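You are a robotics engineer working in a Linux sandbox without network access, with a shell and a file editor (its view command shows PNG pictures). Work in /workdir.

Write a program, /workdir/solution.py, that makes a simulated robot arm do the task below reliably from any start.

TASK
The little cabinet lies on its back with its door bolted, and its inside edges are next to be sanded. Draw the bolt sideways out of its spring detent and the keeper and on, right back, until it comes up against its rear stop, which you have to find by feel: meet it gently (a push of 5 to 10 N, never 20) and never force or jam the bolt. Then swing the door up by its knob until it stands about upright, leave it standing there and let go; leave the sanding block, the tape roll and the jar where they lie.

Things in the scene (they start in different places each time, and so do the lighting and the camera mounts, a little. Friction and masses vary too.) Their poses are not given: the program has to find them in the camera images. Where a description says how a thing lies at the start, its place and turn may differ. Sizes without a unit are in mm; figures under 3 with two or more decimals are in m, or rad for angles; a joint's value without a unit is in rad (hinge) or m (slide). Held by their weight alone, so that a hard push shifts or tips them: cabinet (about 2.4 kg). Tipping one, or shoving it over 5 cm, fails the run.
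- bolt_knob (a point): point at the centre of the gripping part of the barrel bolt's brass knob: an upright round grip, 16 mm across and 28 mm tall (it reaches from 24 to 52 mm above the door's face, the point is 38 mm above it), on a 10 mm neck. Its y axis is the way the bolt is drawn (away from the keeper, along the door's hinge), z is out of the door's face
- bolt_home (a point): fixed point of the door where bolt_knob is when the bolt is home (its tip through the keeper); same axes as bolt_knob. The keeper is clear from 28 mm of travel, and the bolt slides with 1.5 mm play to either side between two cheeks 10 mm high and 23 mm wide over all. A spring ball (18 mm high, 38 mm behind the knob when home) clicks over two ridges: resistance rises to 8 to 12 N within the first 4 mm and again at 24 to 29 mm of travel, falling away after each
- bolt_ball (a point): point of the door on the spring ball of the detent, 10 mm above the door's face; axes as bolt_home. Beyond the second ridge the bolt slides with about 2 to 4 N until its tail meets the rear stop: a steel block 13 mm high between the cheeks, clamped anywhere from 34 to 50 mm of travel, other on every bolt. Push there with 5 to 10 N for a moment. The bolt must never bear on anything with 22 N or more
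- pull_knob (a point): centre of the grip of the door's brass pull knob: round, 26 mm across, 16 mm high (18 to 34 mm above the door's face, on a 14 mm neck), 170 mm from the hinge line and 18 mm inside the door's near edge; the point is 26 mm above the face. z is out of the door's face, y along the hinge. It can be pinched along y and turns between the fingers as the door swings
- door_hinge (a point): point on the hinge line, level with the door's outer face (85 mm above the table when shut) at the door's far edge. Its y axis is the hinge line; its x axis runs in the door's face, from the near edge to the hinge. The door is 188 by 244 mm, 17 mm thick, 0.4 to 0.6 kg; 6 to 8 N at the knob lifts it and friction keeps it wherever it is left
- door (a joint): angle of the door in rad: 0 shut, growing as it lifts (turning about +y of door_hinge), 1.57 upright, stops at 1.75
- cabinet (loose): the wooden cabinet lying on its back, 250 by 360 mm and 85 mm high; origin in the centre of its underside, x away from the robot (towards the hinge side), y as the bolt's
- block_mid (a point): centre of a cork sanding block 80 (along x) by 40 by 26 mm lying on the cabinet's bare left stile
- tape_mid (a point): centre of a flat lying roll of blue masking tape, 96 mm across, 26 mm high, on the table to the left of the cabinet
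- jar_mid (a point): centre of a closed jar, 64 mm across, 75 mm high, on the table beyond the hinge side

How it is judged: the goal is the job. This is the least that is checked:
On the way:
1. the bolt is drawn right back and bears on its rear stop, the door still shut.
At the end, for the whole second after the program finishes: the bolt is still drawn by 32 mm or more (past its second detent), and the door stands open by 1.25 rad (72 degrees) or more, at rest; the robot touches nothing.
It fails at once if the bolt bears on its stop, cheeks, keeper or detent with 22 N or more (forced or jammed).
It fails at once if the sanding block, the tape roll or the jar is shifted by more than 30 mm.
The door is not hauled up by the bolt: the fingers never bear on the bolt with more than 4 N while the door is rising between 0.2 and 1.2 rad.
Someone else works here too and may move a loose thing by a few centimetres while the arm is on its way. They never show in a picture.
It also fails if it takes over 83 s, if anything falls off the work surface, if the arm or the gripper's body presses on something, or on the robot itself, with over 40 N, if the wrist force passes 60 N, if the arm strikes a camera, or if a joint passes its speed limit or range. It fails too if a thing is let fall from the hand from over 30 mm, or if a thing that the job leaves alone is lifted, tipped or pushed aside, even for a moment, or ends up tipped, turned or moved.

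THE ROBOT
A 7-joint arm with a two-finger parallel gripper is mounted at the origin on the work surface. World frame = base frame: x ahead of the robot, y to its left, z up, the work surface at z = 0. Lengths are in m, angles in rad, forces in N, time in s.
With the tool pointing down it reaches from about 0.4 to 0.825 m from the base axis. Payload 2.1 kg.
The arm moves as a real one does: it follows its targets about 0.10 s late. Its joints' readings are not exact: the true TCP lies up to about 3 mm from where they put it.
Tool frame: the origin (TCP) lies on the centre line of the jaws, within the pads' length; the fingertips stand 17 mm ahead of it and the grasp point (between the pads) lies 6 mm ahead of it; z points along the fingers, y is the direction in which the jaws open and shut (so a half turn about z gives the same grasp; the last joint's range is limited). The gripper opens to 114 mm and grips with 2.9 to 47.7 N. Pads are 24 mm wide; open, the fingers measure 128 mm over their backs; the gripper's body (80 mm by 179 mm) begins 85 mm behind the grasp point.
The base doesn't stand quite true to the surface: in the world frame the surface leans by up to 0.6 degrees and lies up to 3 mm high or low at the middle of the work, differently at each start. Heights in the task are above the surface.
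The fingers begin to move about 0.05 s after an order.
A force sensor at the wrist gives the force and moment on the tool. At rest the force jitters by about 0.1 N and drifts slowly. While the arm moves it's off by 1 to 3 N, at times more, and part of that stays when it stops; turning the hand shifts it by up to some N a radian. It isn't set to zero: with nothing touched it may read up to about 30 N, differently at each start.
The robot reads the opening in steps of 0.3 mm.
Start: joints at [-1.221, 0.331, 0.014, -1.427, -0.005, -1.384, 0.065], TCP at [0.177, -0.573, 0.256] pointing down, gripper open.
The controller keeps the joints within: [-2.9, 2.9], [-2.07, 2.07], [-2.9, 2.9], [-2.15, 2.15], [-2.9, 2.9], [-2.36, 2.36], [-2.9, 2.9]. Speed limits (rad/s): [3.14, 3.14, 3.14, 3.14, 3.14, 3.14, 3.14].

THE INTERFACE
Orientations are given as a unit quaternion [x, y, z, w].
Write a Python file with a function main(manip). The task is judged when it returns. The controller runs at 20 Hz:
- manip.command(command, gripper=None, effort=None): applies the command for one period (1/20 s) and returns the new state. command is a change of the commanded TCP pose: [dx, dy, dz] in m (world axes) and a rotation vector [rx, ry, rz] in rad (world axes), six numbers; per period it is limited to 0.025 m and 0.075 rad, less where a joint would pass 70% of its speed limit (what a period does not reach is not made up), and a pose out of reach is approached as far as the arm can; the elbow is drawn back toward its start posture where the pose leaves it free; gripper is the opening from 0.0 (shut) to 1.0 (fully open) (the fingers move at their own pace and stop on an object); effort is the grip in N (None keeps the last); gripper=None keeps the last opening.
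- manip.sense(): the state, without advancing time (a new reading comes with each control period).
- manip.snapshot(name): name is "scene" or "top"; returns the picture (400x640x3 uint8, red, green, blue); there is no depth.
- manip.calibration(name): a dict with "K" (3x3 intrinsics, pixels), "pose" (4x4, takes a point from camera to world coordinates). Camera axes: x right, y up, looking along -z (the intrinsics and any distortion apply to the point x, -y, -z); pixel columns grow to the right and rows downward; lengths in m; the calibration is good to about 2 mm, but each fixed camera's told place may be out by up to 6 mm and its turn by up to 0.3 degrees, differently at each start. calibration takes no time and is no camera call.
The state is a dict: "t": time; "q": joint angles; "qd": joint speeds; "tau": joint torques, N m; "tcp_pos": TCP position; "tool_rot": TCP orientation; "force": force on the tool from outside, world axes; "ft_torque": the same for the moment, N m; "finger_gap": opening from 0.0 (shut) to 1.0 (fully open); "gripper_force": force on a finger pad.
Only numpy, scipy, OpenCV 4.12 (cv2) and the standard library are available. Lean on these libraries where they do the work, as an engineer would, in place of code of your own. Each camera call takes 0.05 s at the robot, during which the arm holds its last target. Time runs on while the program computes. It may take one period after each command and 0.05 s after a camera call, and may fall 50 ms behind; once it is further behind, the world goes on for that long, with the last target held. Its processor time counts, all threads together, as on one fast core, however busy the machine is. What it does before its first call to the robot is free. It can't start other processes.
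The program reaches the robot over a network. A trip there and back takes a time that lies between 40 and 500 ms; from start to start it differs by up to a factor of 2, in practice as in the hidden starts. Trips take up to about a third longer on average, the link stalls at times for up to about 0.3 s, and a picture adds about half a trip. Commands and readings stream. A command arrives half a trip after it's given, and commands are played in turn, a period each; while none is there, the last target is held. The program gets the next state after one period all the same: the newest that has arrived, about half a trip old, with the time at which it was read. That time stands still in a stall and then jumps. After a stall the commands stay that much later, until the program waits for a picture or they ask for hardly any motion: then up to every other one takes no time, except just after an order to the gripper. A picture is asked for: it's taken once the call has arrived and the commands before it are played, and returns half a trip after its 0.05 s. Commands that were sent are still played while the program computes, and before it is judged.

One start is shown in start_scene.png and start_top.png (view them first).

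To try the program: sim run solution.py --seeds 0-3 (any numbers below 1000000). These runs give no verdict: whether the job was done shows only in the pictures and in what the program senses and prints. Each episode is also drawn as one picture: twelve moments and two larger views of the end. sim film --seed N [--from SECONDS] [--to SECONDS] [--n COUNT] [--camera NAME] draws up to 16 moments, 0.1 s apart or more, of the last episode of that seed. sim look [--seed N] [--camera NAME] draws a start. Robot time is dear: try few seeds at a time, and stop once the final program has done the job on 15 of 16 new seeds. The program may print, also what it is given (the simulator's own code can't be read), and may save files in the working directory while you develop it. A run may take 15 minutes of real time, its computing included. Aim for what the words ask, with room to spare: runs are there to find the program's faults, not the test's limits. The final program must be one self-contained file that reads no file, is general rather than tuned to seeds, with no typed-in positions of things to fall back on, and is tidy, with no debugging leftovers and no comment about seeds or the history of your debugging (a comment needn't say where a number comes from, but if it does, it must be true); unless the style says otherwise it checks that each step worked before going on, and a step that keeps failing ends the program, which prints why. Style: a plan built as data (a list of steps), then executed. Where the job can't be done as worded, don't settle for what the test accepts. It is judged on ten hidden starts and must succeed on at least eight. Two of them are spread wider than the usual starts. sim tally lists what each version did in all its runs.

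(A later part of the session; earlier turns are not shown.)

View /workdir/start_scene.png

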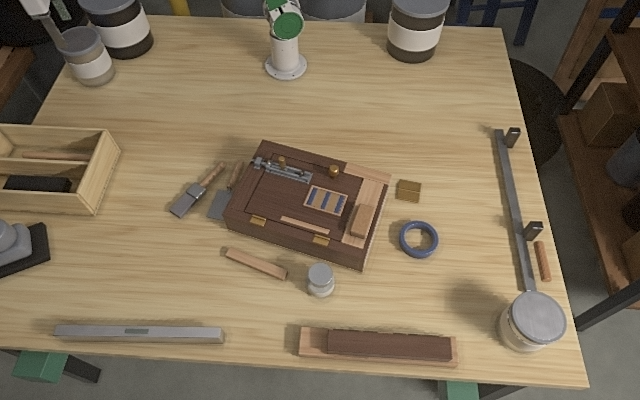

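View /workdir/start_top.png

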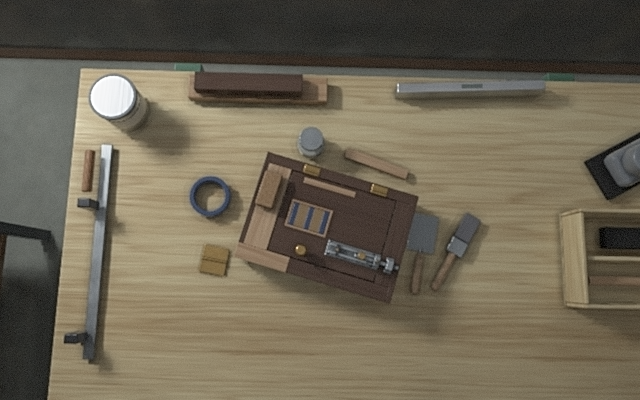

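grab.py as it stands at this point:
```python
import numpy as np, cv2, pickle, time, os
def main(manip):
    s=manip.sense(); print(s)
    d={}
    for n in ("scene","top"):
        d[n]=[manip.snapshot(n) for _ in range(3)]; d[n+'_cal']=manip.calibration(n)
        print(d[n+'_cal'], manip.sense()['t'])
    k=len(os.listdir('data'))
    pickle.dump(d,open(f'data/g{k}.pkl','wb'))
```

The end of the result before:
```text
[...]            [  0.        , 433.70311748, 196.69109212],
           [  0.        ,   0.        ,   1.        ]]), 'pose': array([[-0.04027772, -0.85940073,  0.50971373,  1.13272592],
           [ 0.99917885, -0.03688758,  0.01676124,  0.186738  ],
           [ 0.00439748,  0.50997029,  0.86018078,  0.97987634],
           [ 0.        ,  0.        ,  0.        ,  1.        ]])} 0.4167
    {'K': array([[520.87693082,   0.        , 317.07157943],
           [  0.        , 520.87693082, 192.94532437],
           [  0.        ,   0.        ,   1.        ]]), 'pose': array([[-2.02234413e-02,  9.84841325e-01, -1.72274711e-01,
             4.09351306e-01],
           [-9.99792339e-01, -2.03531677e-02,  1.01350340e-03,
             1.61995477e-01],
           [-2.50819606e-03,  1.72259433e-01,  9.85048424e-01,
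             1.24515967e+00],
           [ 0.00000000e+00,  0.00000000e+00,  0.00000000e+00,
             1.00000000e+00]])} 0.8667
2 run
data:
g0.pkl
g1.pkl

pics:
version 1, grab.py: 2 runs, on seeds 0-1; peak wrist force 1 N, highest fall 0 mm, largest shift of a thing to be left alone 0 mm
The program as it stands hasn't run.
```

```bash
cd /workdir; sed -i '/print/d' grab.py; sed -i 's/s=manip.sense();//' grab.py; cat > grab.py <<'E'
import numpy as np, cv2, pickle, time, os
def main(manip):
    d={}
    for n in ("scene","top"):
        d[n]=[manip.snapshot(n) for _ in range(3)]; d[n+'_cal']=manip.calibration(n)
    k=len(os.listdir('data'))
    pickle.dump(d,open(f'data/g{k}.pkl','wb'))
    print(k)
E
sim run grab.py --seeds 2-11 | grep -v peaks; ls data pics; sim look --seed 3
```

```text
seed 2: ran (2.25 s)
  printed:
    3
seed 3: ran (2.34 s)
  printed:
    5
seed 4: ran (2.14 s)
  printed:
    4
seed 5: ran (2.18 s)
  printed:
    2
seed 6: ran (2.17 s)
  printed:
    6
seed 7: ran (2.15 s)
  printed:
    7
seed 8: ran (2.39 s)
  printed:
    8
seed 9: ran (2.34 s)
  printed:
    9
seed 10: ran (2.16 s)
  printed:
    10
seed 11: ran (2.13 s)
  printed:
    11
10 run
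data:
g0.pkl
g1.pkl
g10.pkl
g11.pkl
g2.pkl
g3.pkl
g4.pkl
g5.pkl
g6.pkl
g7.pkl
g8.pkl
g9.pkl

pics:
picture: /workdir/pics/look_1.png
```

```bash
cd /workdir; cat > view.py <<'E'
import pickle,cv2,numpy as np
for cam in ('top','scene'):
    ims=[pickle.load(open(f'data/g{k}.pkl','rb'))[cam][0][:,:,::-1] for k in range(12)]
    cv2.imwrite(f'pics/all_{cam}.png',np.vstack([np.hstack(ims[i:i+3]) for i in range(0,12,3)]))
E
python3 view.py
```

View /workdir/pics/all_top.png

View /workdir/pics/all_scene.png

View /workdir/pics/look_1.png

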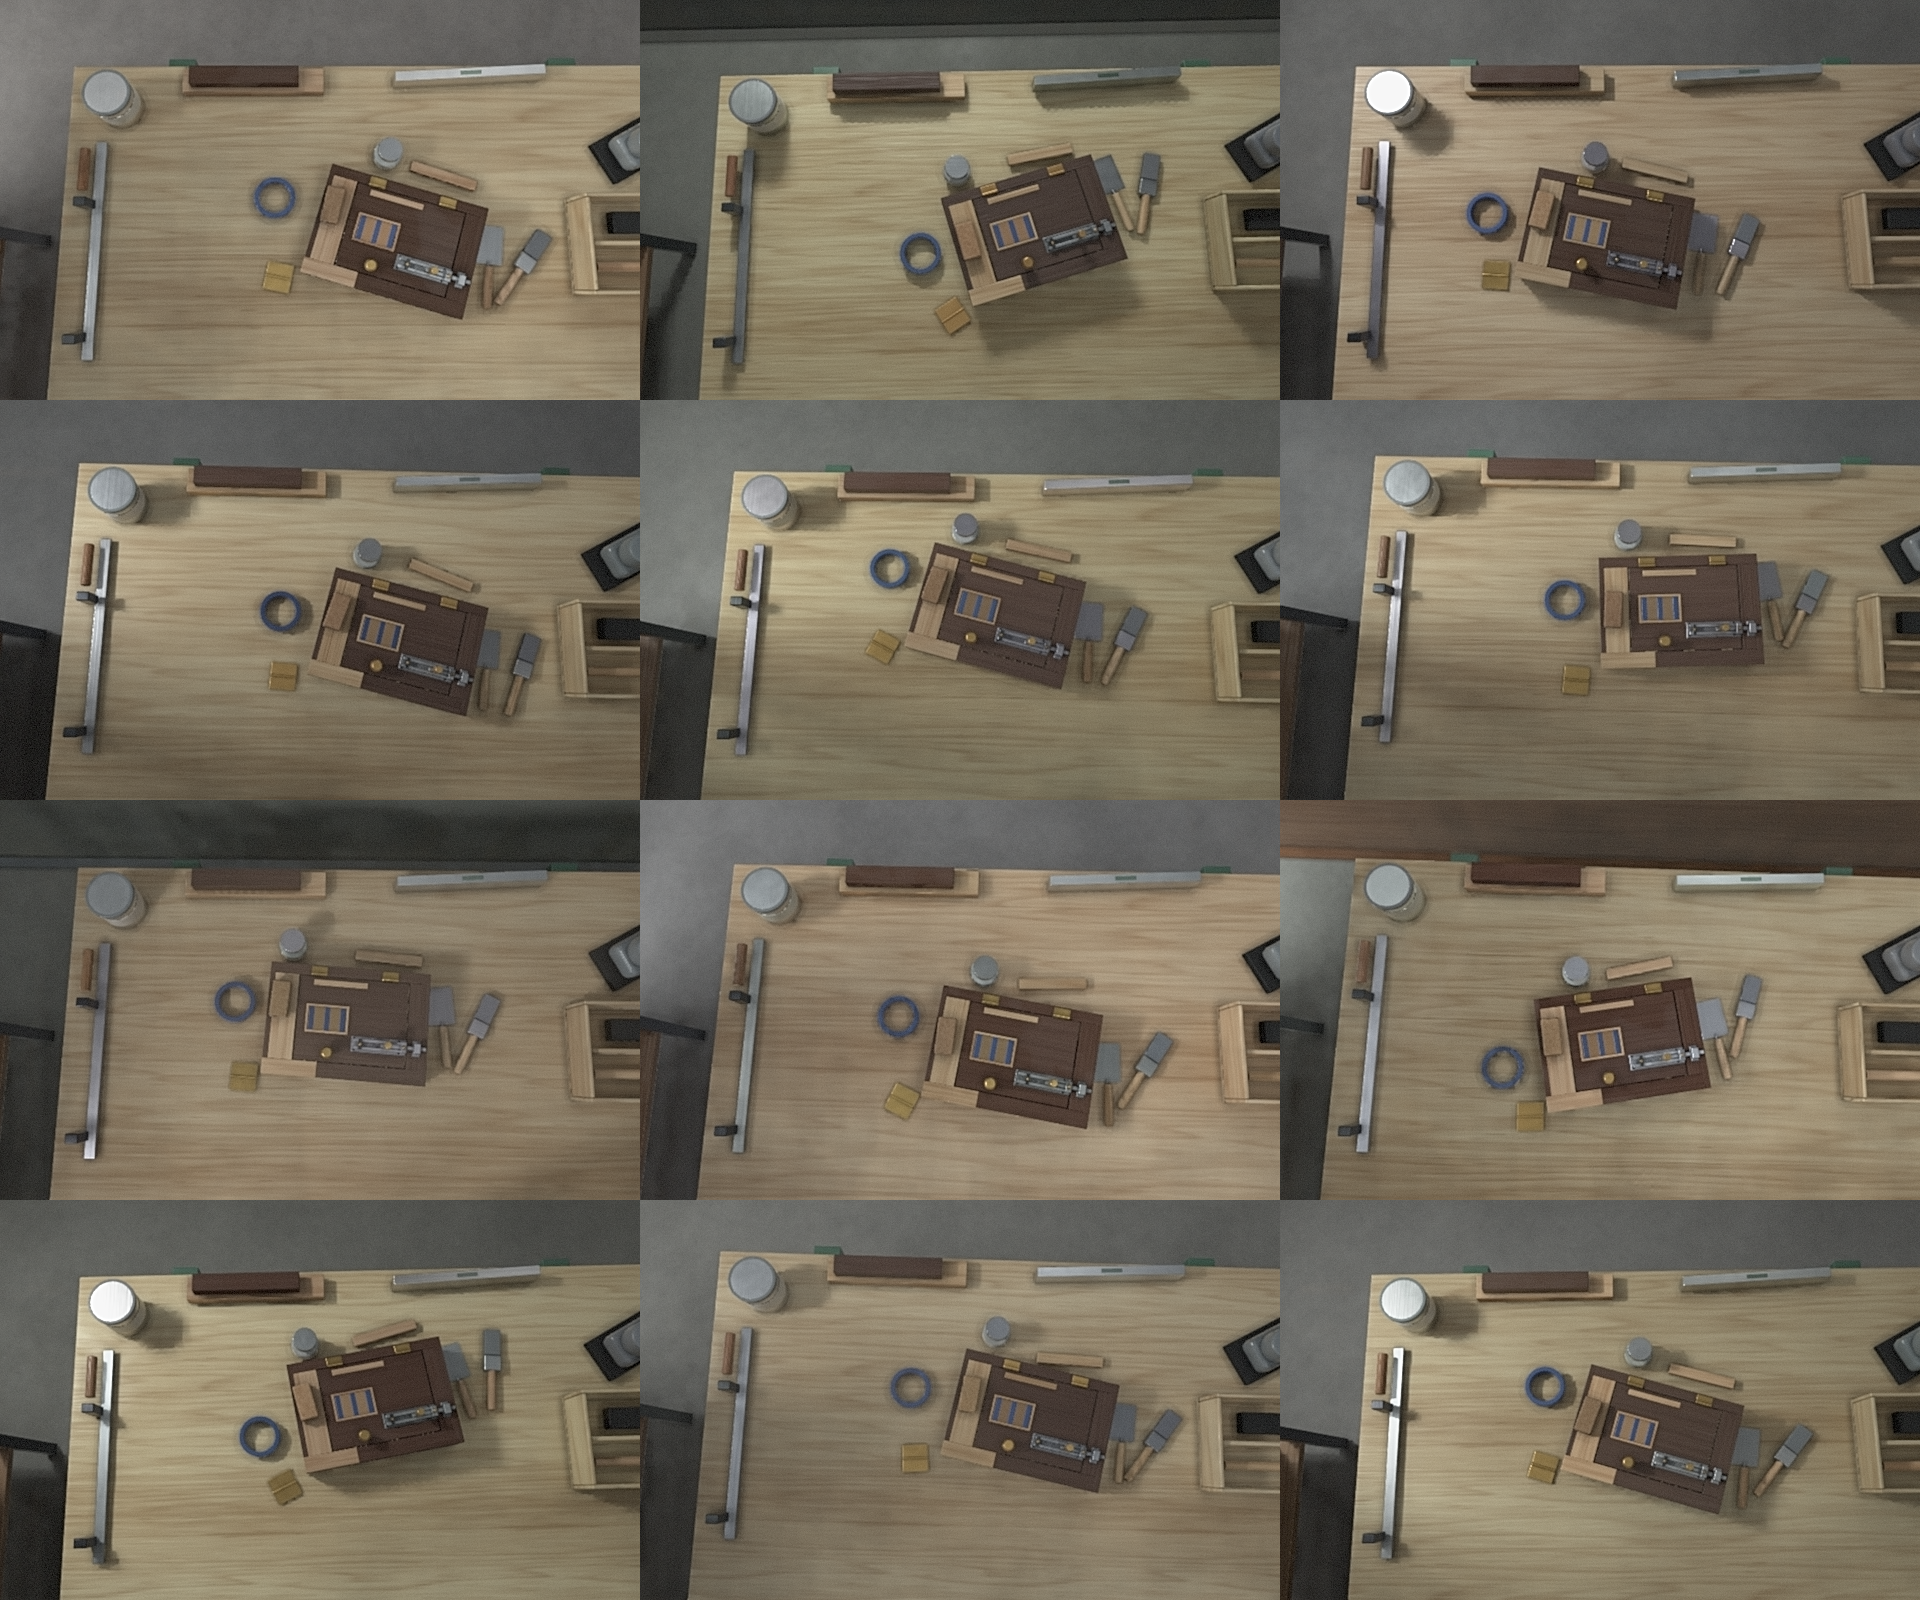

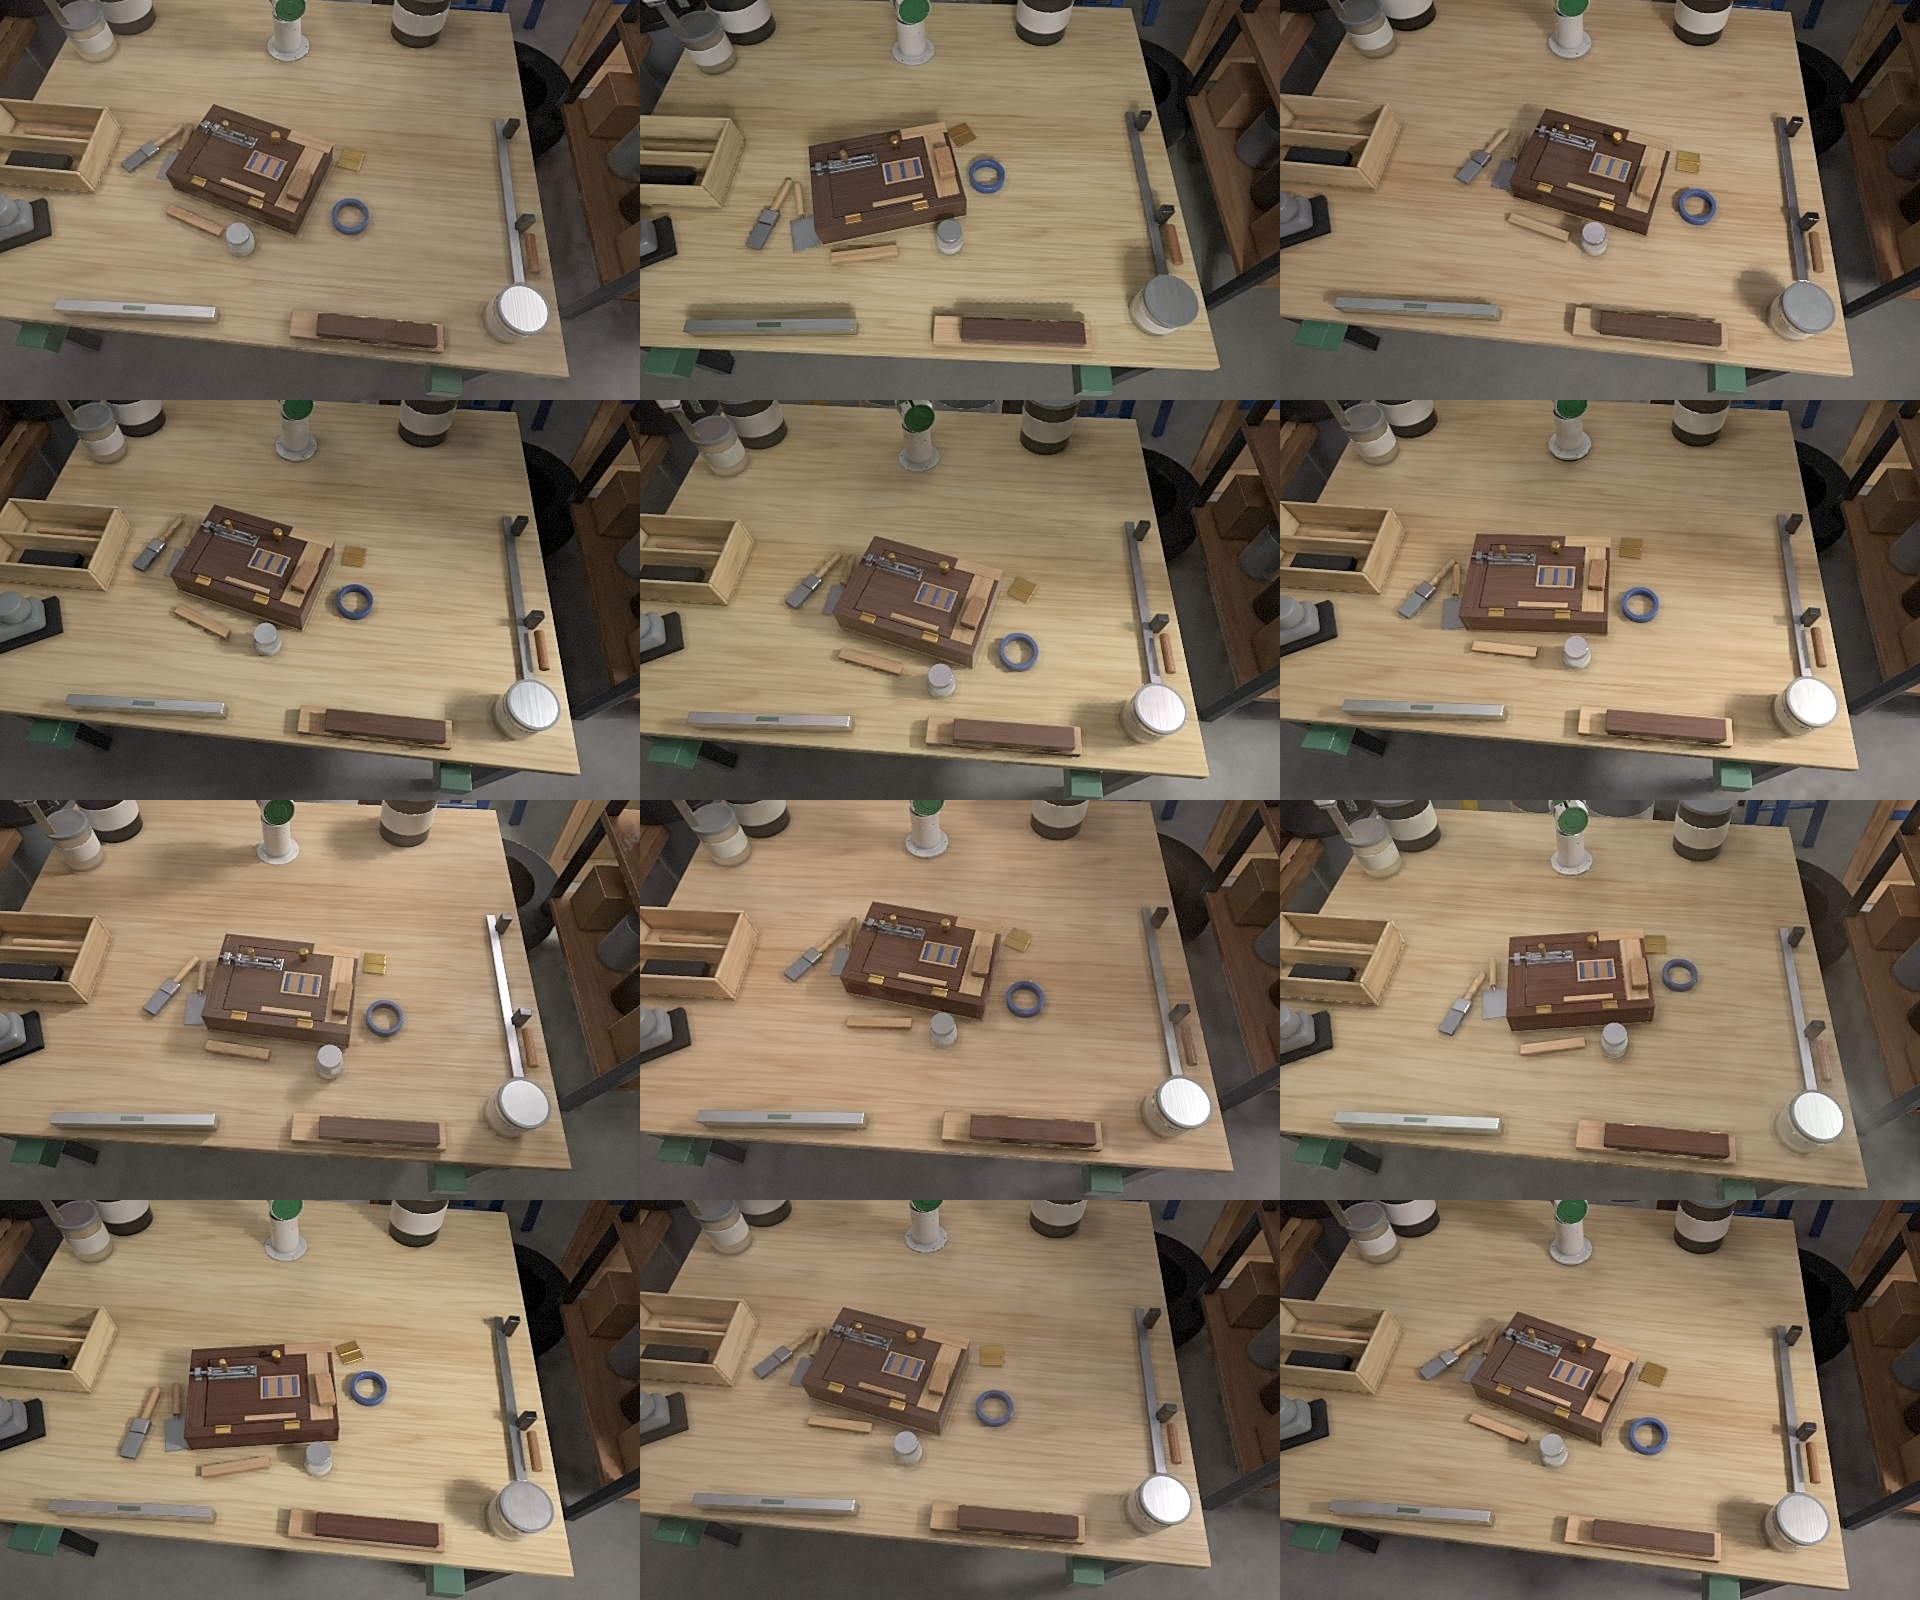

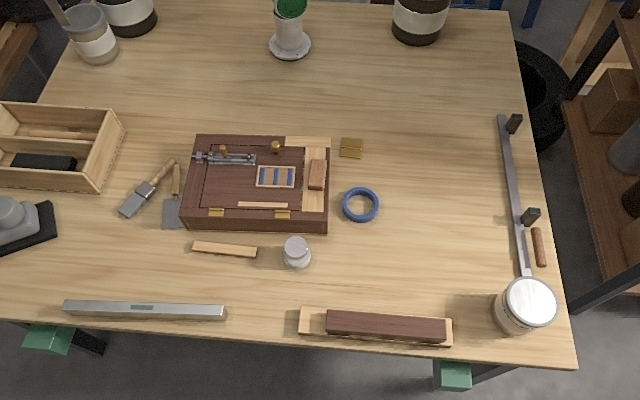

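```bash
cd /workdir; cat > rect.py <<'E'
import pickle,cv2,numpy as np
def proj(cal,P):
    T=np.linalg.inv(cal['pose']); p=(P@T[:3,:3].T+T[:3,3])*[1,-1,-1]
    u=p@cal['K'].T; return u[...,:2]/u[...,2:]
def rect(im,cal,c,yaw,z,hx,hy,res):
    xs=np.arange(hx,-hx-1e-9,-res); ys=np.arange(hy,-hy-1e-9,-res)
    X,Y=np.meshgrid(xs,ys,indexing='ij'); co,s=np.cos(yaw),np.sin(yaw)
    P=np.stack([c[0]+co*X-s*Y,c[1]+s*X+co*Y,0*X+z],-1)
    u=proj(cal,P).astype(np.float32)
    return cv2.remap(im,u[...,0],u[...,1],cv2.INTER_CUBIC)
if __name__=='__main__':
    d=pickle.load(open('data/g5.pkl','rb'))
    o=[rect(np.mean(d[c],0).astype(np.uint8),d[c+'_cal'],(0.57,0.04),0,0.085,0.2,0.25,0.0005) for c in('top','scene')]
    cv2.imwrite('pics/r.png',np.hstack(o)[:,:,::-1])
    print(np.std(np.array(d['top']).astype(float),0).mean())
E
python3 rect.py
```

View /workdir/pics/r.png

```text
2.091759392518314
```

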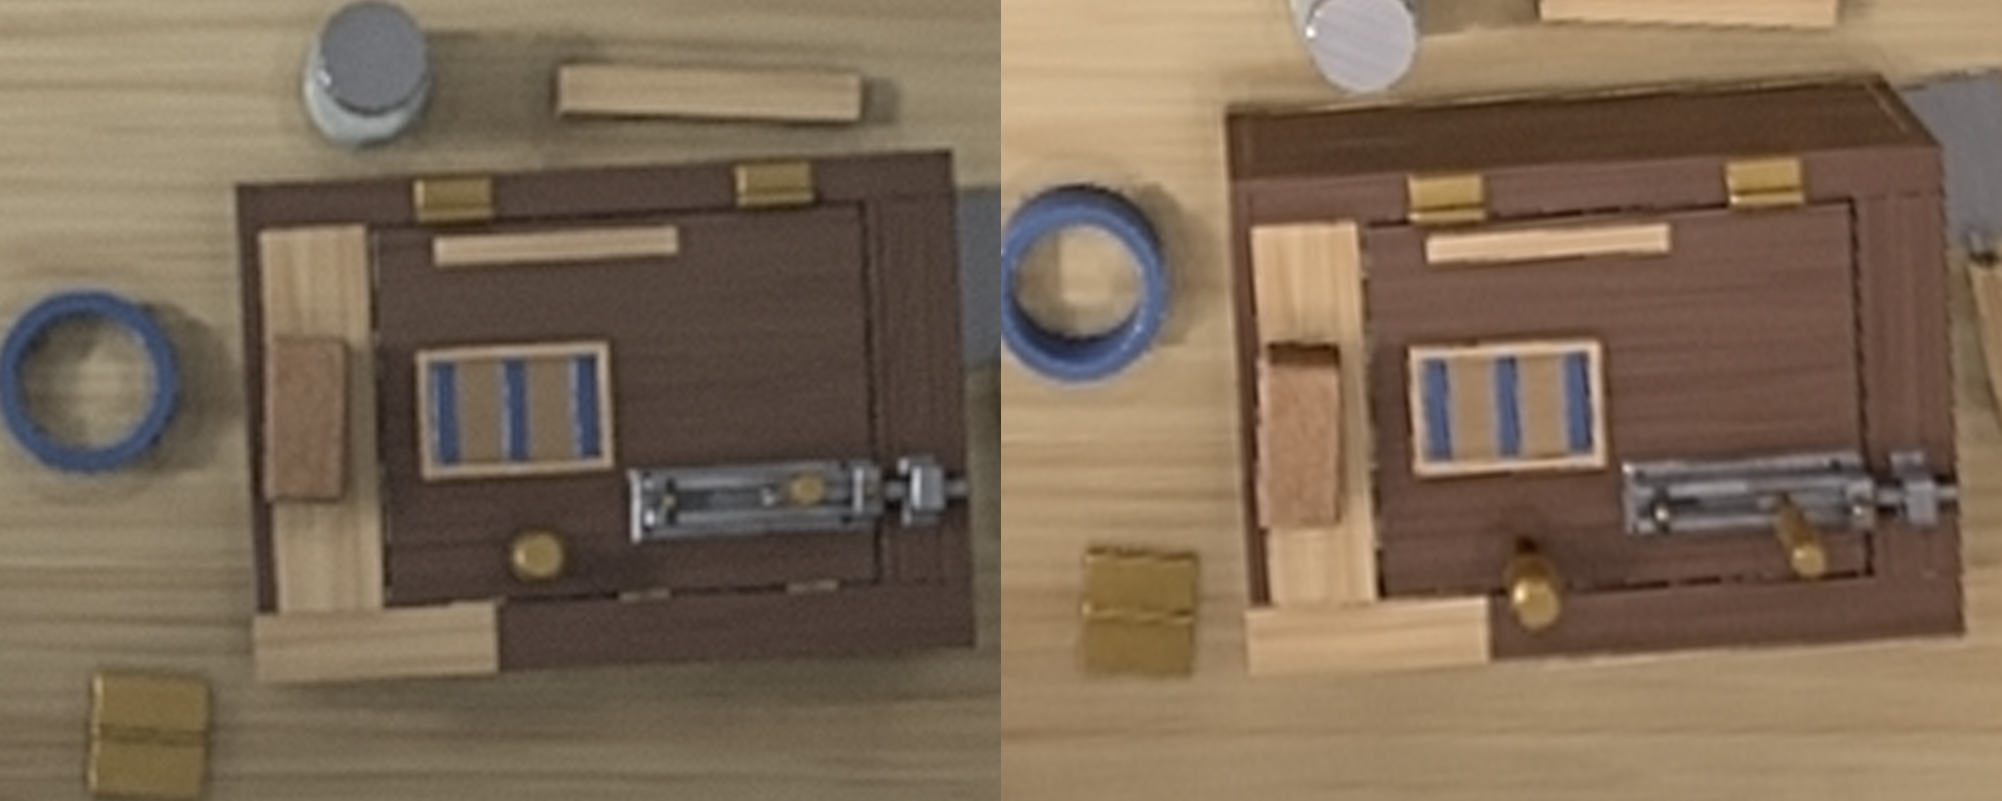

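```bash
cd /workdir; cat > avg.py <<'E'
from rect import *
from scipy.optimize import least_squares
D=[pickle.load(open(f'data/g{k}.pkl','rb')) for k in range(12)]
def g(im): 
    a=np.log(im.astype(np.float32).mean(2)+5); return cv2.GaussianBlur(a,(0,0),1)-cv2.GaussianBlur(a,(0,0),12)
c0=(0.57+0.2-414*0.0005-0.2+0.2, 0.04+0.25-605*.0005); c0=(0.77-414*.0005,0.29-605*.0005); y0=np.radians(2.85)
ref=g(rect(np.mean(D[5]['top'],0).astype(np.uint8),D[5]['top_cal'],c0,y0,.085,.125,.18,.002))
ref1=g(rect(np.mean(D[5]['top'],0).astype(np.uint8),D[5]['top_cal'],c0,y0,.085,.13,.185,.001))
out={'top':[],'scene':[]}
for d in D:
  for cam in out:
    im=np.mean(d[cam],0).astype(np.uint8); cal=d[cam+'_cal']; best=(-1,)
    for yaw in np.radians(np.arange(-30,30,2)):
        r=g(rect(im,cal,(0.57,0.03),yaw,.085,.3,.4,.002))
        m=cv2.matchTemplate(r,ref,cv2.TM_CCOEFF_NORMED); _,v,_,l=cv2.minMaxLoc(m)
        if v>best[0]:
            X=.3-l[1]*.002-.125;Y=.4-l[0]*.002-.18
            best=(v,.57+np.cos(yaw)*X-np.sin(yaw)*Y,.03+np.sin(yaw)*X+np.cos(yaw)*Y,yaw)
    f=lambda p:(g(rect(im,cal,p[:2],p[2],.085,.13,.185,.001))-ref1).ravel()
    s=least_squares(lambda q:f(np.array(best[1:])+(q-1)*[.01,.01,.05]),np.ones(3),diff_step=.03,loss='soft_l1',f_scale=.1)
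    p=np.array(best[1:])+(s.x-1)*[.01,.01,.05]
    print(cam,round(best[0],2),p.round(4))
    out[cam].append(rect(im,cal,p[:2],p[2],.085,.15,.2,.0004))
for cam in out:
    cv2.imwrite(f'pics/mean_{cam}.png',cv2.resize(np.clip(np.mean(out[cam],0)*1.4,0,255).astype(np.uint8),None,fx=1.6,fy=1.6)[:,:,::-1])
    ims=[cv2.resize(i,None,fx=.5,fy=.5) for i in out[cam]]
    cv2.imwrite(f'pics/al_{cam}.png',np.vstack([np.hstack(ims[i:i+4]) for i in range(0,12,4)])[:,:,::-1])
E
python3 avg.py
```

View /workdir/pics/mean_top.png

View /workdir/pics/al_top.png

View /workdir/pics/mean_scene.png

```text
top 0.82 [ 0.5145 -0.0229 -0.2916]
scene 0.68 [ 0.4996 -0.0249 -0.2835]
top 0.83 [ 0.5315 -0.0072  0.2721]
scene 0.7 [ 0.5396 -0.0171  0.2755]
top 0.83 [ 0.5097  0.1323 -0.2149]
scene 0.7 [ 0.5097  0.1273 -0.2043]
top 0.85 [ 0.5158 -0.0376 -0.2462]
scene 0.69 [ 0.5106 -0.0301 -0.2401]
top 0.83 [ 0.5751  0.0825 -0.2529]
scene 0.62 [ 0.5661  0.0775 -0.2447]
top 0.93 [ 0.563  -0.0125  0.0497]
scene 0.72 [ 0.5645 -0.0082  0.0483]
top 0.81 [ 0.5565  0.081  -0.0719]
scene 0.58 [ 0.5582  0.0819 -0.0698]
top 0.84 [ 0.481   0.0466 -0.1628]
scene 0.69 [ 0.4711  0.052  -0.1675]
top 0.84 [0.5041 0.0833 0.1726]
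scene 0.68 [0.5104 0.0855 0.1748]
top 0.84 [0.6012 0.0279 0.166 ]
scene 0.67 [0.592  0.0297 0.1696]
top 0.86 [ 0.541  -0.0208 -0.2104]
scene 0.69 [ 0.5413 -0.0161 -0.2108]
top 0.88 [ 0.5109  0.0456 -0.2793]
scene 0.72 [ 0.5148  0.0429 -0.2774]
```

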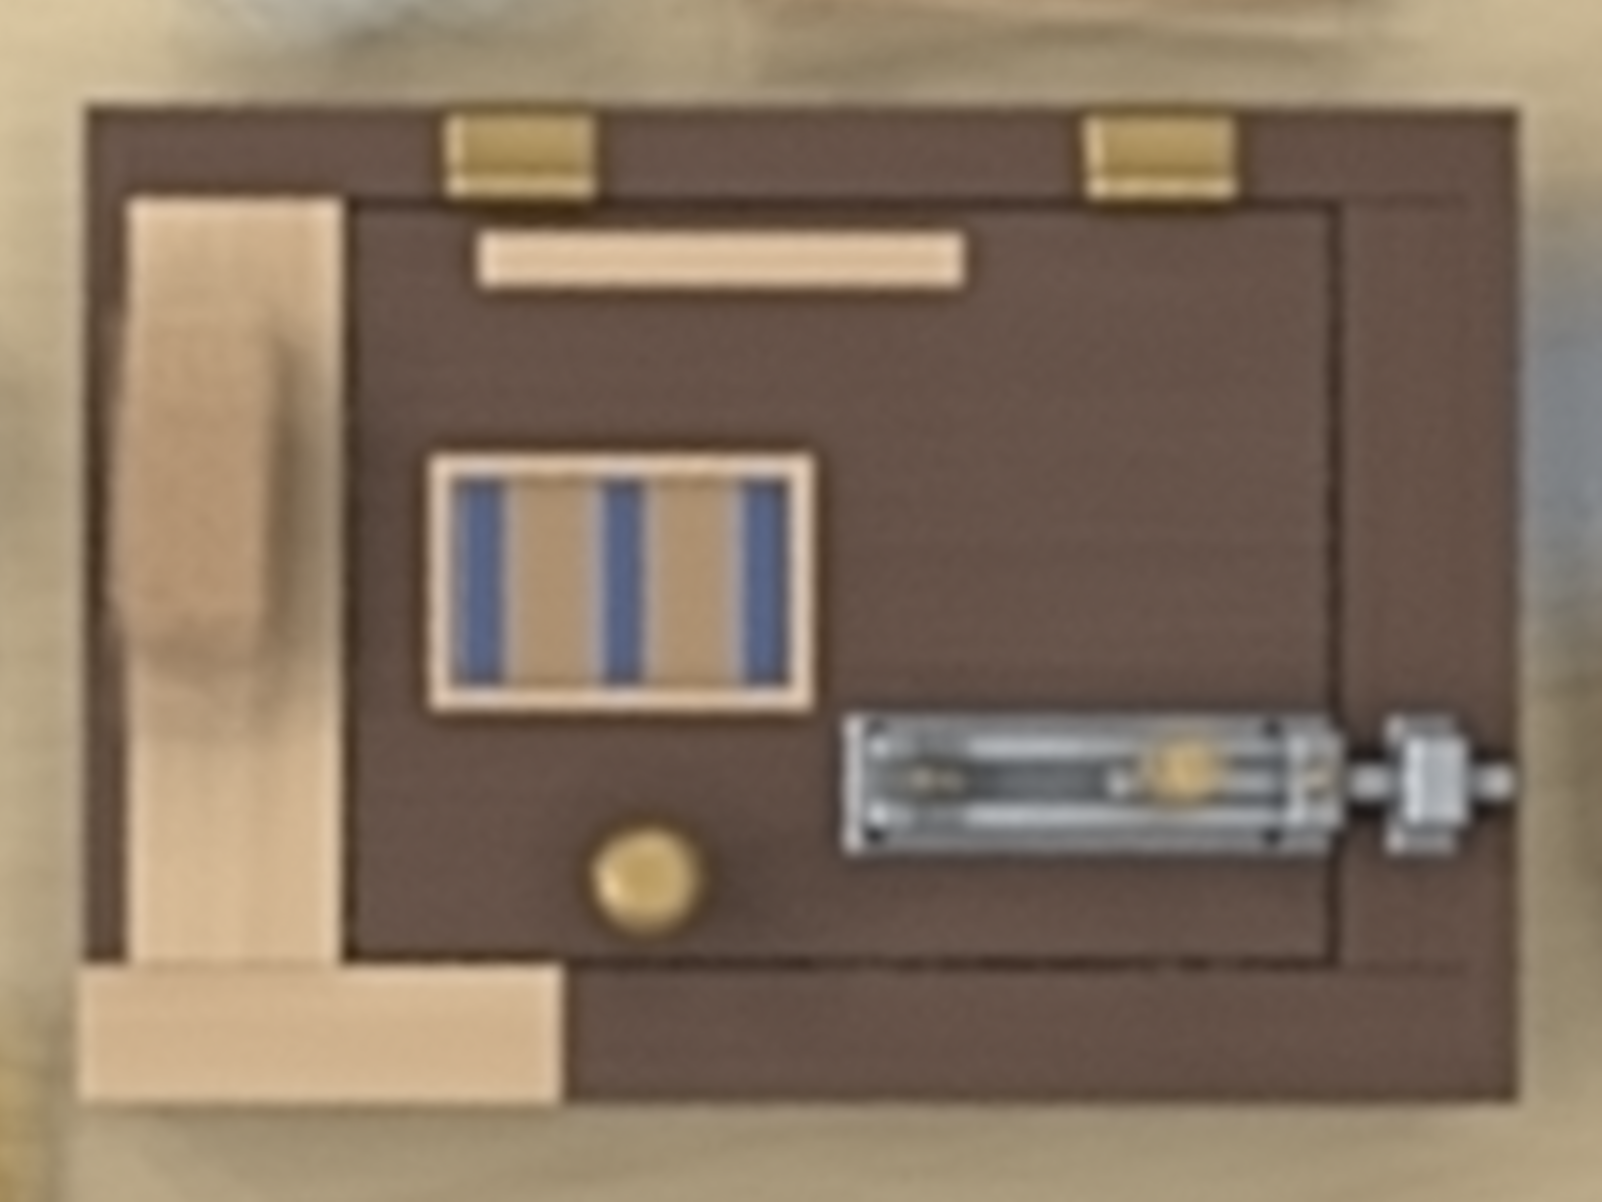

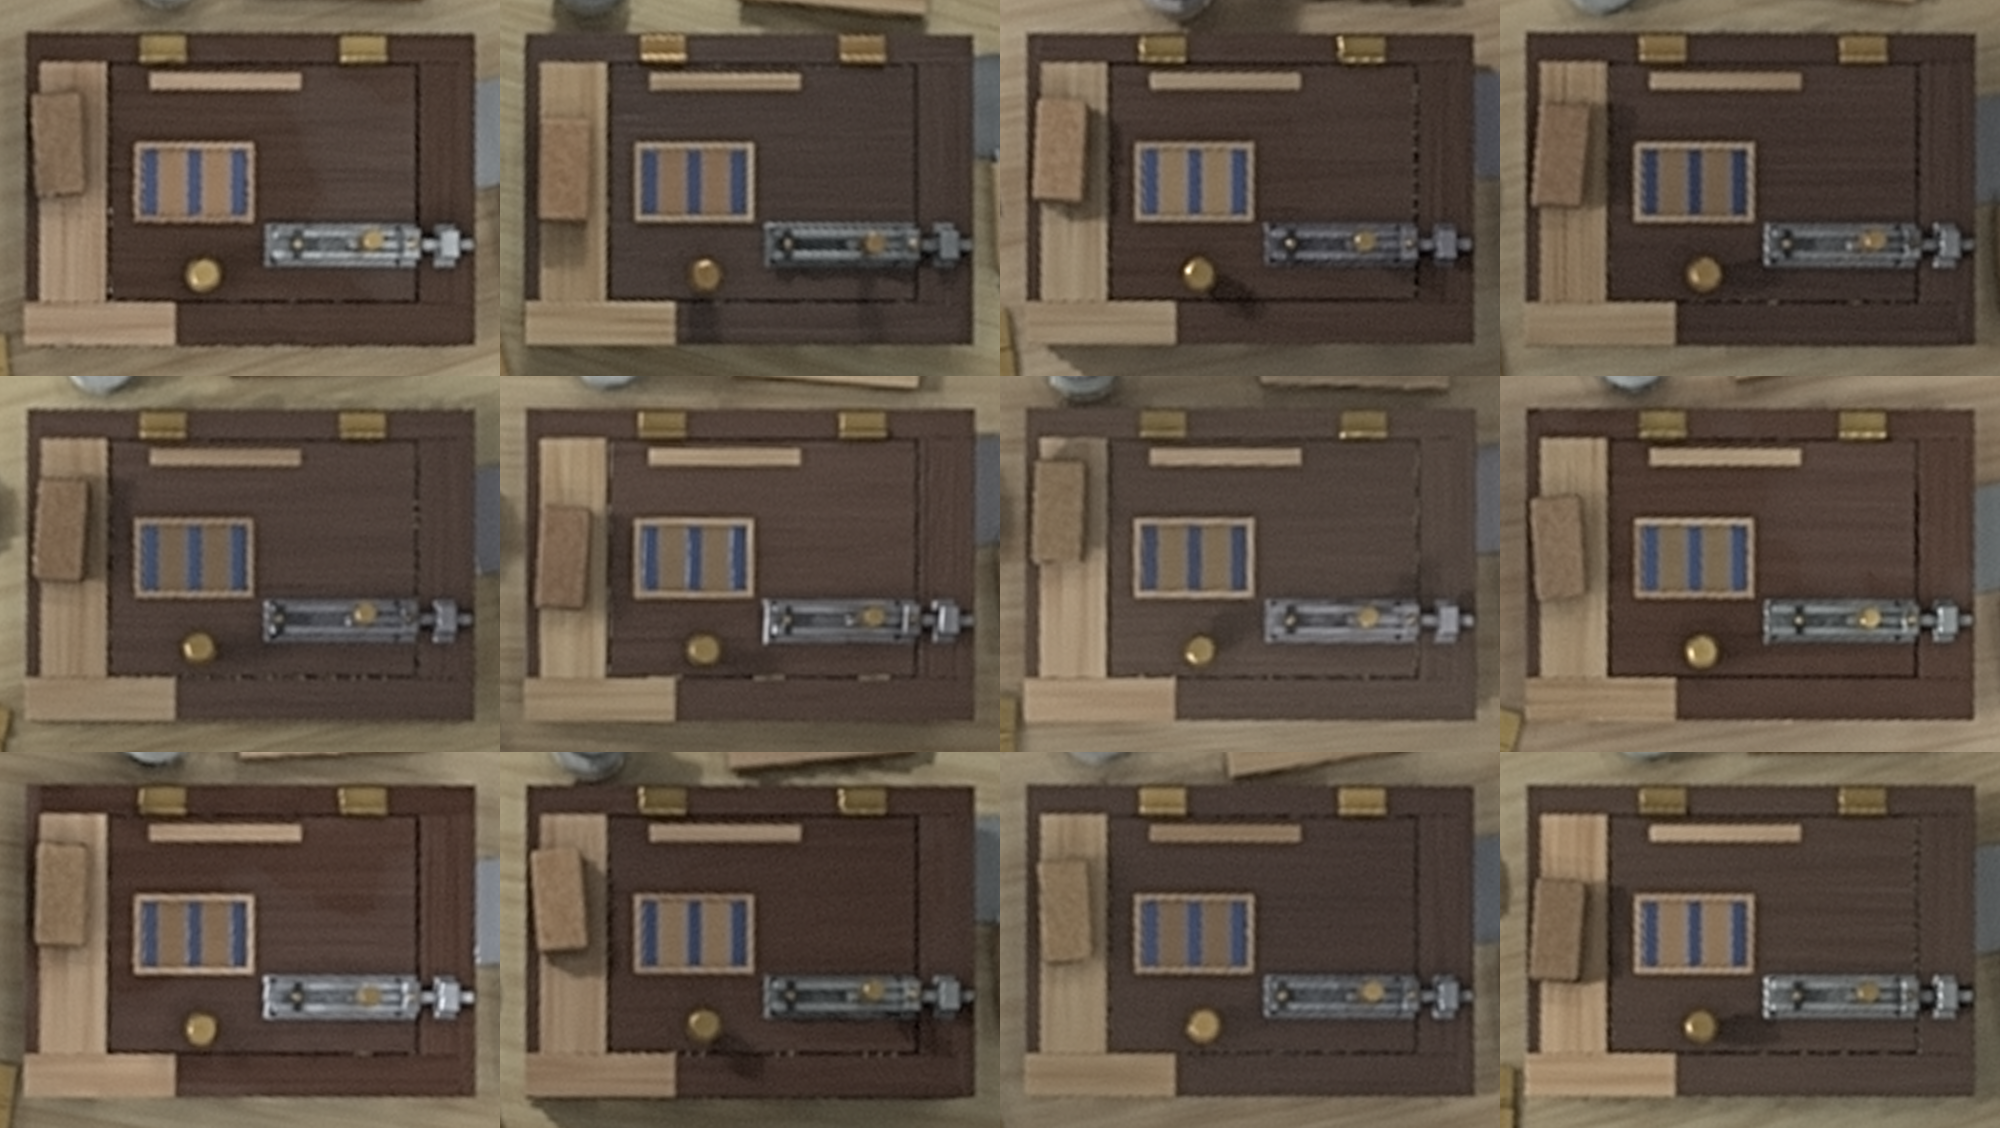

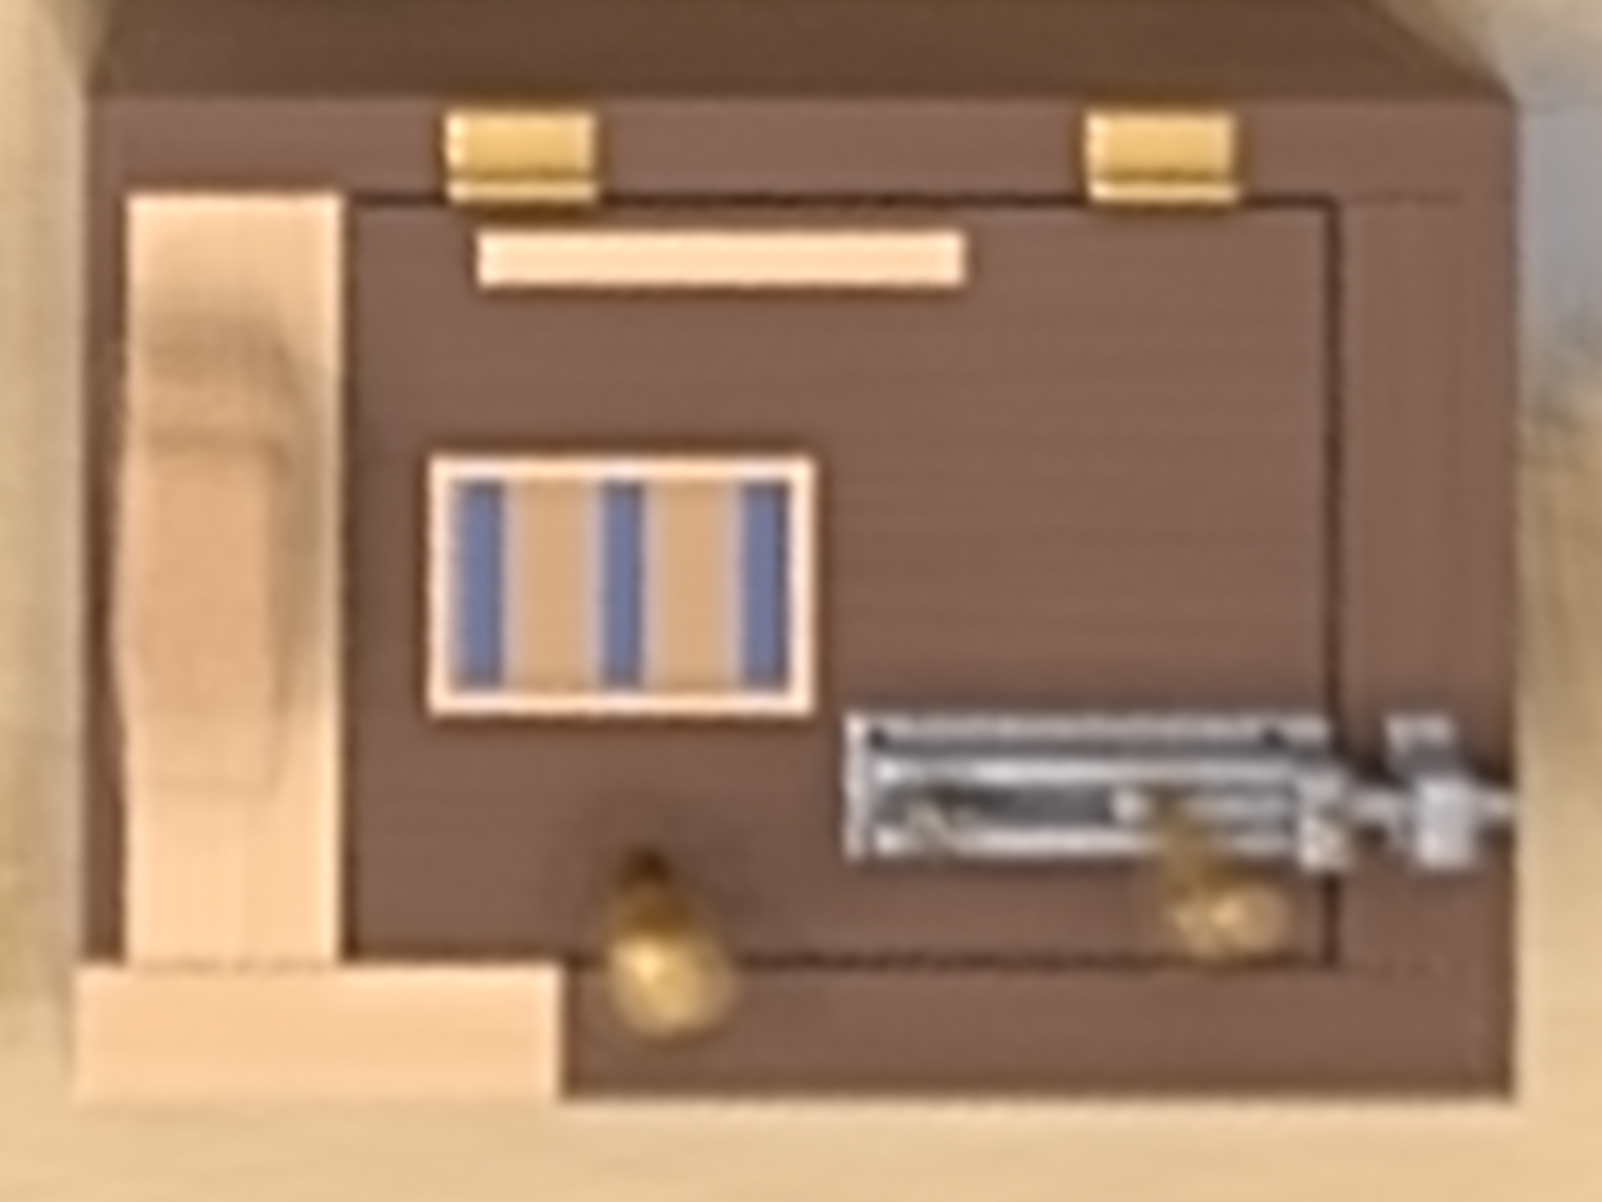

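```bash
cd /workdir; cat > vis.py <<'E'
from dataclasses import dataclass

import cv2
import numpy as np
from scipy.optimize import least_squares
from scipy.spatial.transform import Rotation

# The cabinet's own frame: origin in the middle of its face, x towards the hinge,
# y the way the bolt is drawn, z out of the face. Lengths in m.
FACE_HEIGHT = 0.085
HINGE = np.array([0.100, 0.0, 0.0])
BOLT_HOME = np.array([-0.045, -0.086, 0.038])
PULL_KNOB = np.array([-0.070, 0.040, 0.026])
BARE_PATCH = np.array([0.020, -0.070, 0.0])
BOLT_KNOB_WIDTH = 0.016
PULL_KNOB_WIDTH = 0.026
X, Y, Z = np.eye(3)

# The face as the cameras see it, painted in this order: x from, x to, y from, y to (mm), grey.
DARK_WOOD = 62
MARKINGS = [
    (-90, 101.5, 115, 169, 135),     # bare stile
    (-125, -90, 60, 180, 135),       # bare end of the near rail
    (79, 93, -40.5, 81, 140),        # bare strip on the door
    (-27, 37.5, -3, 93, 140),        # border of the taped patch
    (-21, 31.5, 3, 87, 105),         # its paper
    (-21, 31.5, 3, 15, 72),          # its three blue tapes
    (-21, 31.5, 39, 51, 72),
    (-21, 31.5, 75, 87, 72),
    (101, 123, 51.5, 89.5, 110),     # hinges
    (101, 123, -108.5, -70.5, 110),
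    (-62, -28, -132, -10, 100),      # bolt plate
]
# Parts that stand proud of the face or move, and so are left out of the fine match.
UNRELIABLE = [(-60, 90, 126, 185), (-110, -50, 15, 60), (-95, -22, -185, -8)]
DOOR_OUTLINE = (-88, 100, -132, 112)
CAMERAS = ("top", "scene")


class StepFailed(Exception):
    """A step did not have the effect it should."""


@dataclass
class Frame:
    """A rigid frame in the world."""
    origin: np.ndarray
    rot: Rotation

    @classmethod
    def flat(cls, x, y, yaw):
        return cls(np.array([x, y, FACE_HEIGHT]), Rotation.from_rotvec(yaw * Z))

    def point(self, local):
        return self.origin + self.rot.apply(local)

    def axis(self, local):
        return self.rot.apply(local)

    def swung(self, angle):
        """The frame that the door carries along when it is opened by this angle."""
        rot = self.rot * Rotation.from_rotvec(angle * Y)
        return Frame(self.point(HINGE) - rot.apply(HINGE), rot)


class Sheet:
    """A pixel grid on a frame's xy plane, on which pictures and the markings are compared."""

    def __init__(self, half_x, half_y, pitch):
        self.pitch = pitch
        self.rows, self.cols = round(2 * half_x / pitch) + 1, round(2 * half_y / pitch) + 1
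        self.to_plane = np.array([[0, pitch, -half_x], [pitch, 0, -half_y], [0, 0, 1]])
        self.x = 1000 * (np.arange(self.rows)[:, None] * pitch - half_x)
        self.y = 1000 * (np.arange(self.cols)[None, :] * pitch - half_y)

    def cover(self, x0, x1, y0, y1):
        """How much of each pixel a rectangle (mm) covers."""
        def span(at, low, high):
            return np.clip(np.minimum(at - low, high - at) / (1000 * self.pitch) + 0.5, 0, 1)
        return span(self.x, x0, x1) * span(self.y, y0, y1)

    def contrast(self, grey):
        """Band-passed log brightness, which hardly depends on the lighting."""
        log = np.log(np.maximum(grey, 0).astype(np.float32) + 5)
        return (cv2.GaussianBlur(log, (0, 0), 0.8)
                - cv2.GaussianBlur(log, (0, 0), 4.0))

    def expected(self):
        grey = 115 + (DARK_WOOD - 115) * self.cover(-125, 125, -180, 180)
        for *box, shade in MARKINGS:
            grey += (shade - grey) * self.cover(*box)
        return self.contrast(grey)

    def seen(self, view, frame):
        grey, projection = view
        plane = np.vstack([np.column_stack([frame.axis(X), frame.axis(Y), frame.origin]), Z])
        return self.contrast(cv2.warpPerspective(
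            grey, projection @ plane @ self.to_plane, (self.cols, self.rows),
            flags=cv2.INTER_LINEAR | cv2.WARP_INVERSE_MAP, borderMode=cv2.BORDER_REPLICATE))


class Eyes:
    """Finds the cabinet and its door by the markings on their face."""

    def __init__(self, manip):
        self.manip = manip
        self.bench = Sheet(0.40, 0.50, 0.004)
        self.rough_face = Sheet(0.128, 0.184, 0.004).expected()
        self.face = Sheet(0.130, 0.186, 0.002)
        self.model = self.face.expected()
        self.mask = self.face.cover(-119, 119, -174, 174) > 0.5
        for box in UNRELIABLE:
            self.mask &= self.face.cover(*box) < 0.5
        self.door_mask = self.mask & (self.face.cover(*np.add(DOOR_OUTLINE, (6, -3, 6, -10))) > 0.5)

    def view(self, camera):
        """A grey picture and the matrix that projects world points into it."""
        grey = self.manip.snapshot(camera).astype(np.float32).mean(axis=2)
        calibration = self.manip.calibration(camera)
        to_camera = np.linalg.inv(calibration["pose"])[:3]
        return grey, np.asarray(calibration["K"]) @ np.diag([1, -1, -1]) @ to_camera

    def likeness(self, view, frame, mask):
        return np.corrcoef(self.face.seen(view, frame)[mask], self.model[mask])[0, 1]

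    def search(self, view):
        """The best rough (x, y, yaw) anywhere in the arm's reach."""
        found = []
        for yaw in np.radians(np.arange(-60, 61, 3)):
            frame = Frame.flat(0.55, 0.0, yaw)
            match = cv2.matchTemplate(self.bench.seen(view, frame), self.rough_face,
                                      cv2.TM_CCOEFF_NORMED)
            _, score, _, corner = cv2.minMaxLoc(match)
            middle = np.add(corner, (np.array(self.rough_face.shape[::-1]) - 1) / 2)
            local = self.bench.to_plane @ [*middle, 1] * [1, 1, 0]
            found.append((score, *frame.point(local)[:2], yaw))
        return np.array(max(found)[1:])

    def locate(self, view):
        """The cabinet's (x, y, yaw) as this camera sees it, and how well the markings match."""
        rough = self.search(view)
        unit = np.array([0.01, 0.01, 0.07])

        def misfit(p):
            seen = self.face.seen(view, Frame.flat(*(rough + (p - 1) * unit)))
            return (seen - self.model)[self.mask].astype(float)

        fit = least_squares(misfit, np.ones(3), diff_step=0.03, loss="cauchy", f_scale=0.08,
                            xtol=1e-3, max_nfev=20)
        pose = rough + (fit.x - 1) * unit
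        return pose, self.likeness(view, Frame.flat(*pose), self.mask)

    def door_angle(self, view, pose):
        """The door's angle on a cabinet that this camera saw at pose, and how well it matches."""
        shut = Frame.flat(*pose)
        score, angle = max((self.likeness(view, shut.swung(a), self.door_mask), a)
                           for a in np.arange(0, 1.76, 0.02))
        return angle, score
E
cat > tv.py <<'E'
from vis import *
import pickle,time
cv2.setNumThreads(1)
class M:
    def __init__(s,d): s.d=d
    def snapshot(s,n): return s.d[n][0]
    def calibration(s,n): return s.d[n+'_cal']
for k in range(12):
    e=Eyes(M(pickle.load(open(f'data/g{k}.pkl','rb'))))
    t=time.time(); r=[e.locate(e.view(c)) for c in CAMERAS]
    print(k,[(p.round(4).tolist(),round(s,2)) for p,s in r],((r[0][0]-r[1][0])*1000).round(1),round(time.time()-t,2), np.round(e.door_angle(e.view('scene'),r[1][0]),2))
E
python3 tv.py
```

```text
0 [([0.5139, -0.0228, -0.2928], np.float64(0.89)), ([0.4991, -0.0245, -0.2861], np.float64(0.83))] [14.8  1.7 -6.7] 0.13 [0.02 0.9 ]
1 [([0.531, -0.0075, 0.2713], np.float64(0.9)), ([0.5387, -0.0176, 0.2715], np.float64(0.9))] [-7.8 10.1 -0.2] 0.12 [0.02 0.93]
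2 [([0.5092, 0.1319, -0.2116], np.float64(0.89)), ([0.5086, 0.1273, -0.2025], np.float64(0.82))] [ 0.5  4.5 -9.1] 0.12 [0.  0.9]
3 [([0.5151, -0.0376, -0.2464], np.float64(0.92)), ([0.5096, -0.0302, -0.2398], np.float64(0.86))] [ 5.5 -7.4 -6.6] 0.12 [0.   0.93]
4 [([0.5744, 0.0824, -0.2508], np.float64(0.9)), ([0.5649, 0.0778, -0.2483], np.float64(0.78))] [ 9.5  4.6 -2.5] 0.13 [0.02 0.88]
5 [([0.5627, -0.0125, 0.0549], np.float64(0.9)), ([0.5641, -0.0083, 0.0519], np.float64(0.85))] [-1.4 -4.1  3. ] 0.11 [0.   0.94]
6 [([0.5559, 0.0811, -0.0729], np.float64(0.92)), ([0.5577, 0.0818, -0.0678], np.float64(0.84))] [-1.8 -0.7 -5.1] 0.13 [0.02 0.92]
7 [([0.4805, 0.0463, -0.1594], np.float64(0.9)), ([0.4708, 0.0519, -0.1626], np.float64(0.84))] [ 9.7 -5.6  3.2] 0.13 [0.02 0.91]
8 [([0.5036, 0.0831, 0.1727], np.float64(0.91)), ([0.5098, 0.0849, 0.1731], np.float64(0.88))] [-6.3 -1.8 -0.4] 0.12 [0.   0.94]
9 [([0.6007, 0.0277, 0.1665], np.float64(0.89)), ([0.5912, 0.0293, 0.1694], np.float64(0.84))] [ 9.5 -1.6 -2.9] 0.12 [0.   0.92]
10 [([0.5403, -0.0207, -0.2094], np.float64(0.91)), ([0.5407, -0.0159, -0.2104], np.float64(0.86))] [-0.4 -4.8  1. ] 0.12 [0.   0.92]
11 [([0.5103, 0.0457, -0.2777], np.float64(0.92)), ([0.5142, 0.0427, -0.2749], np.float64(0.83))] [-3.9  3.  -2.8] 0.13 [0.   0.93]
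```

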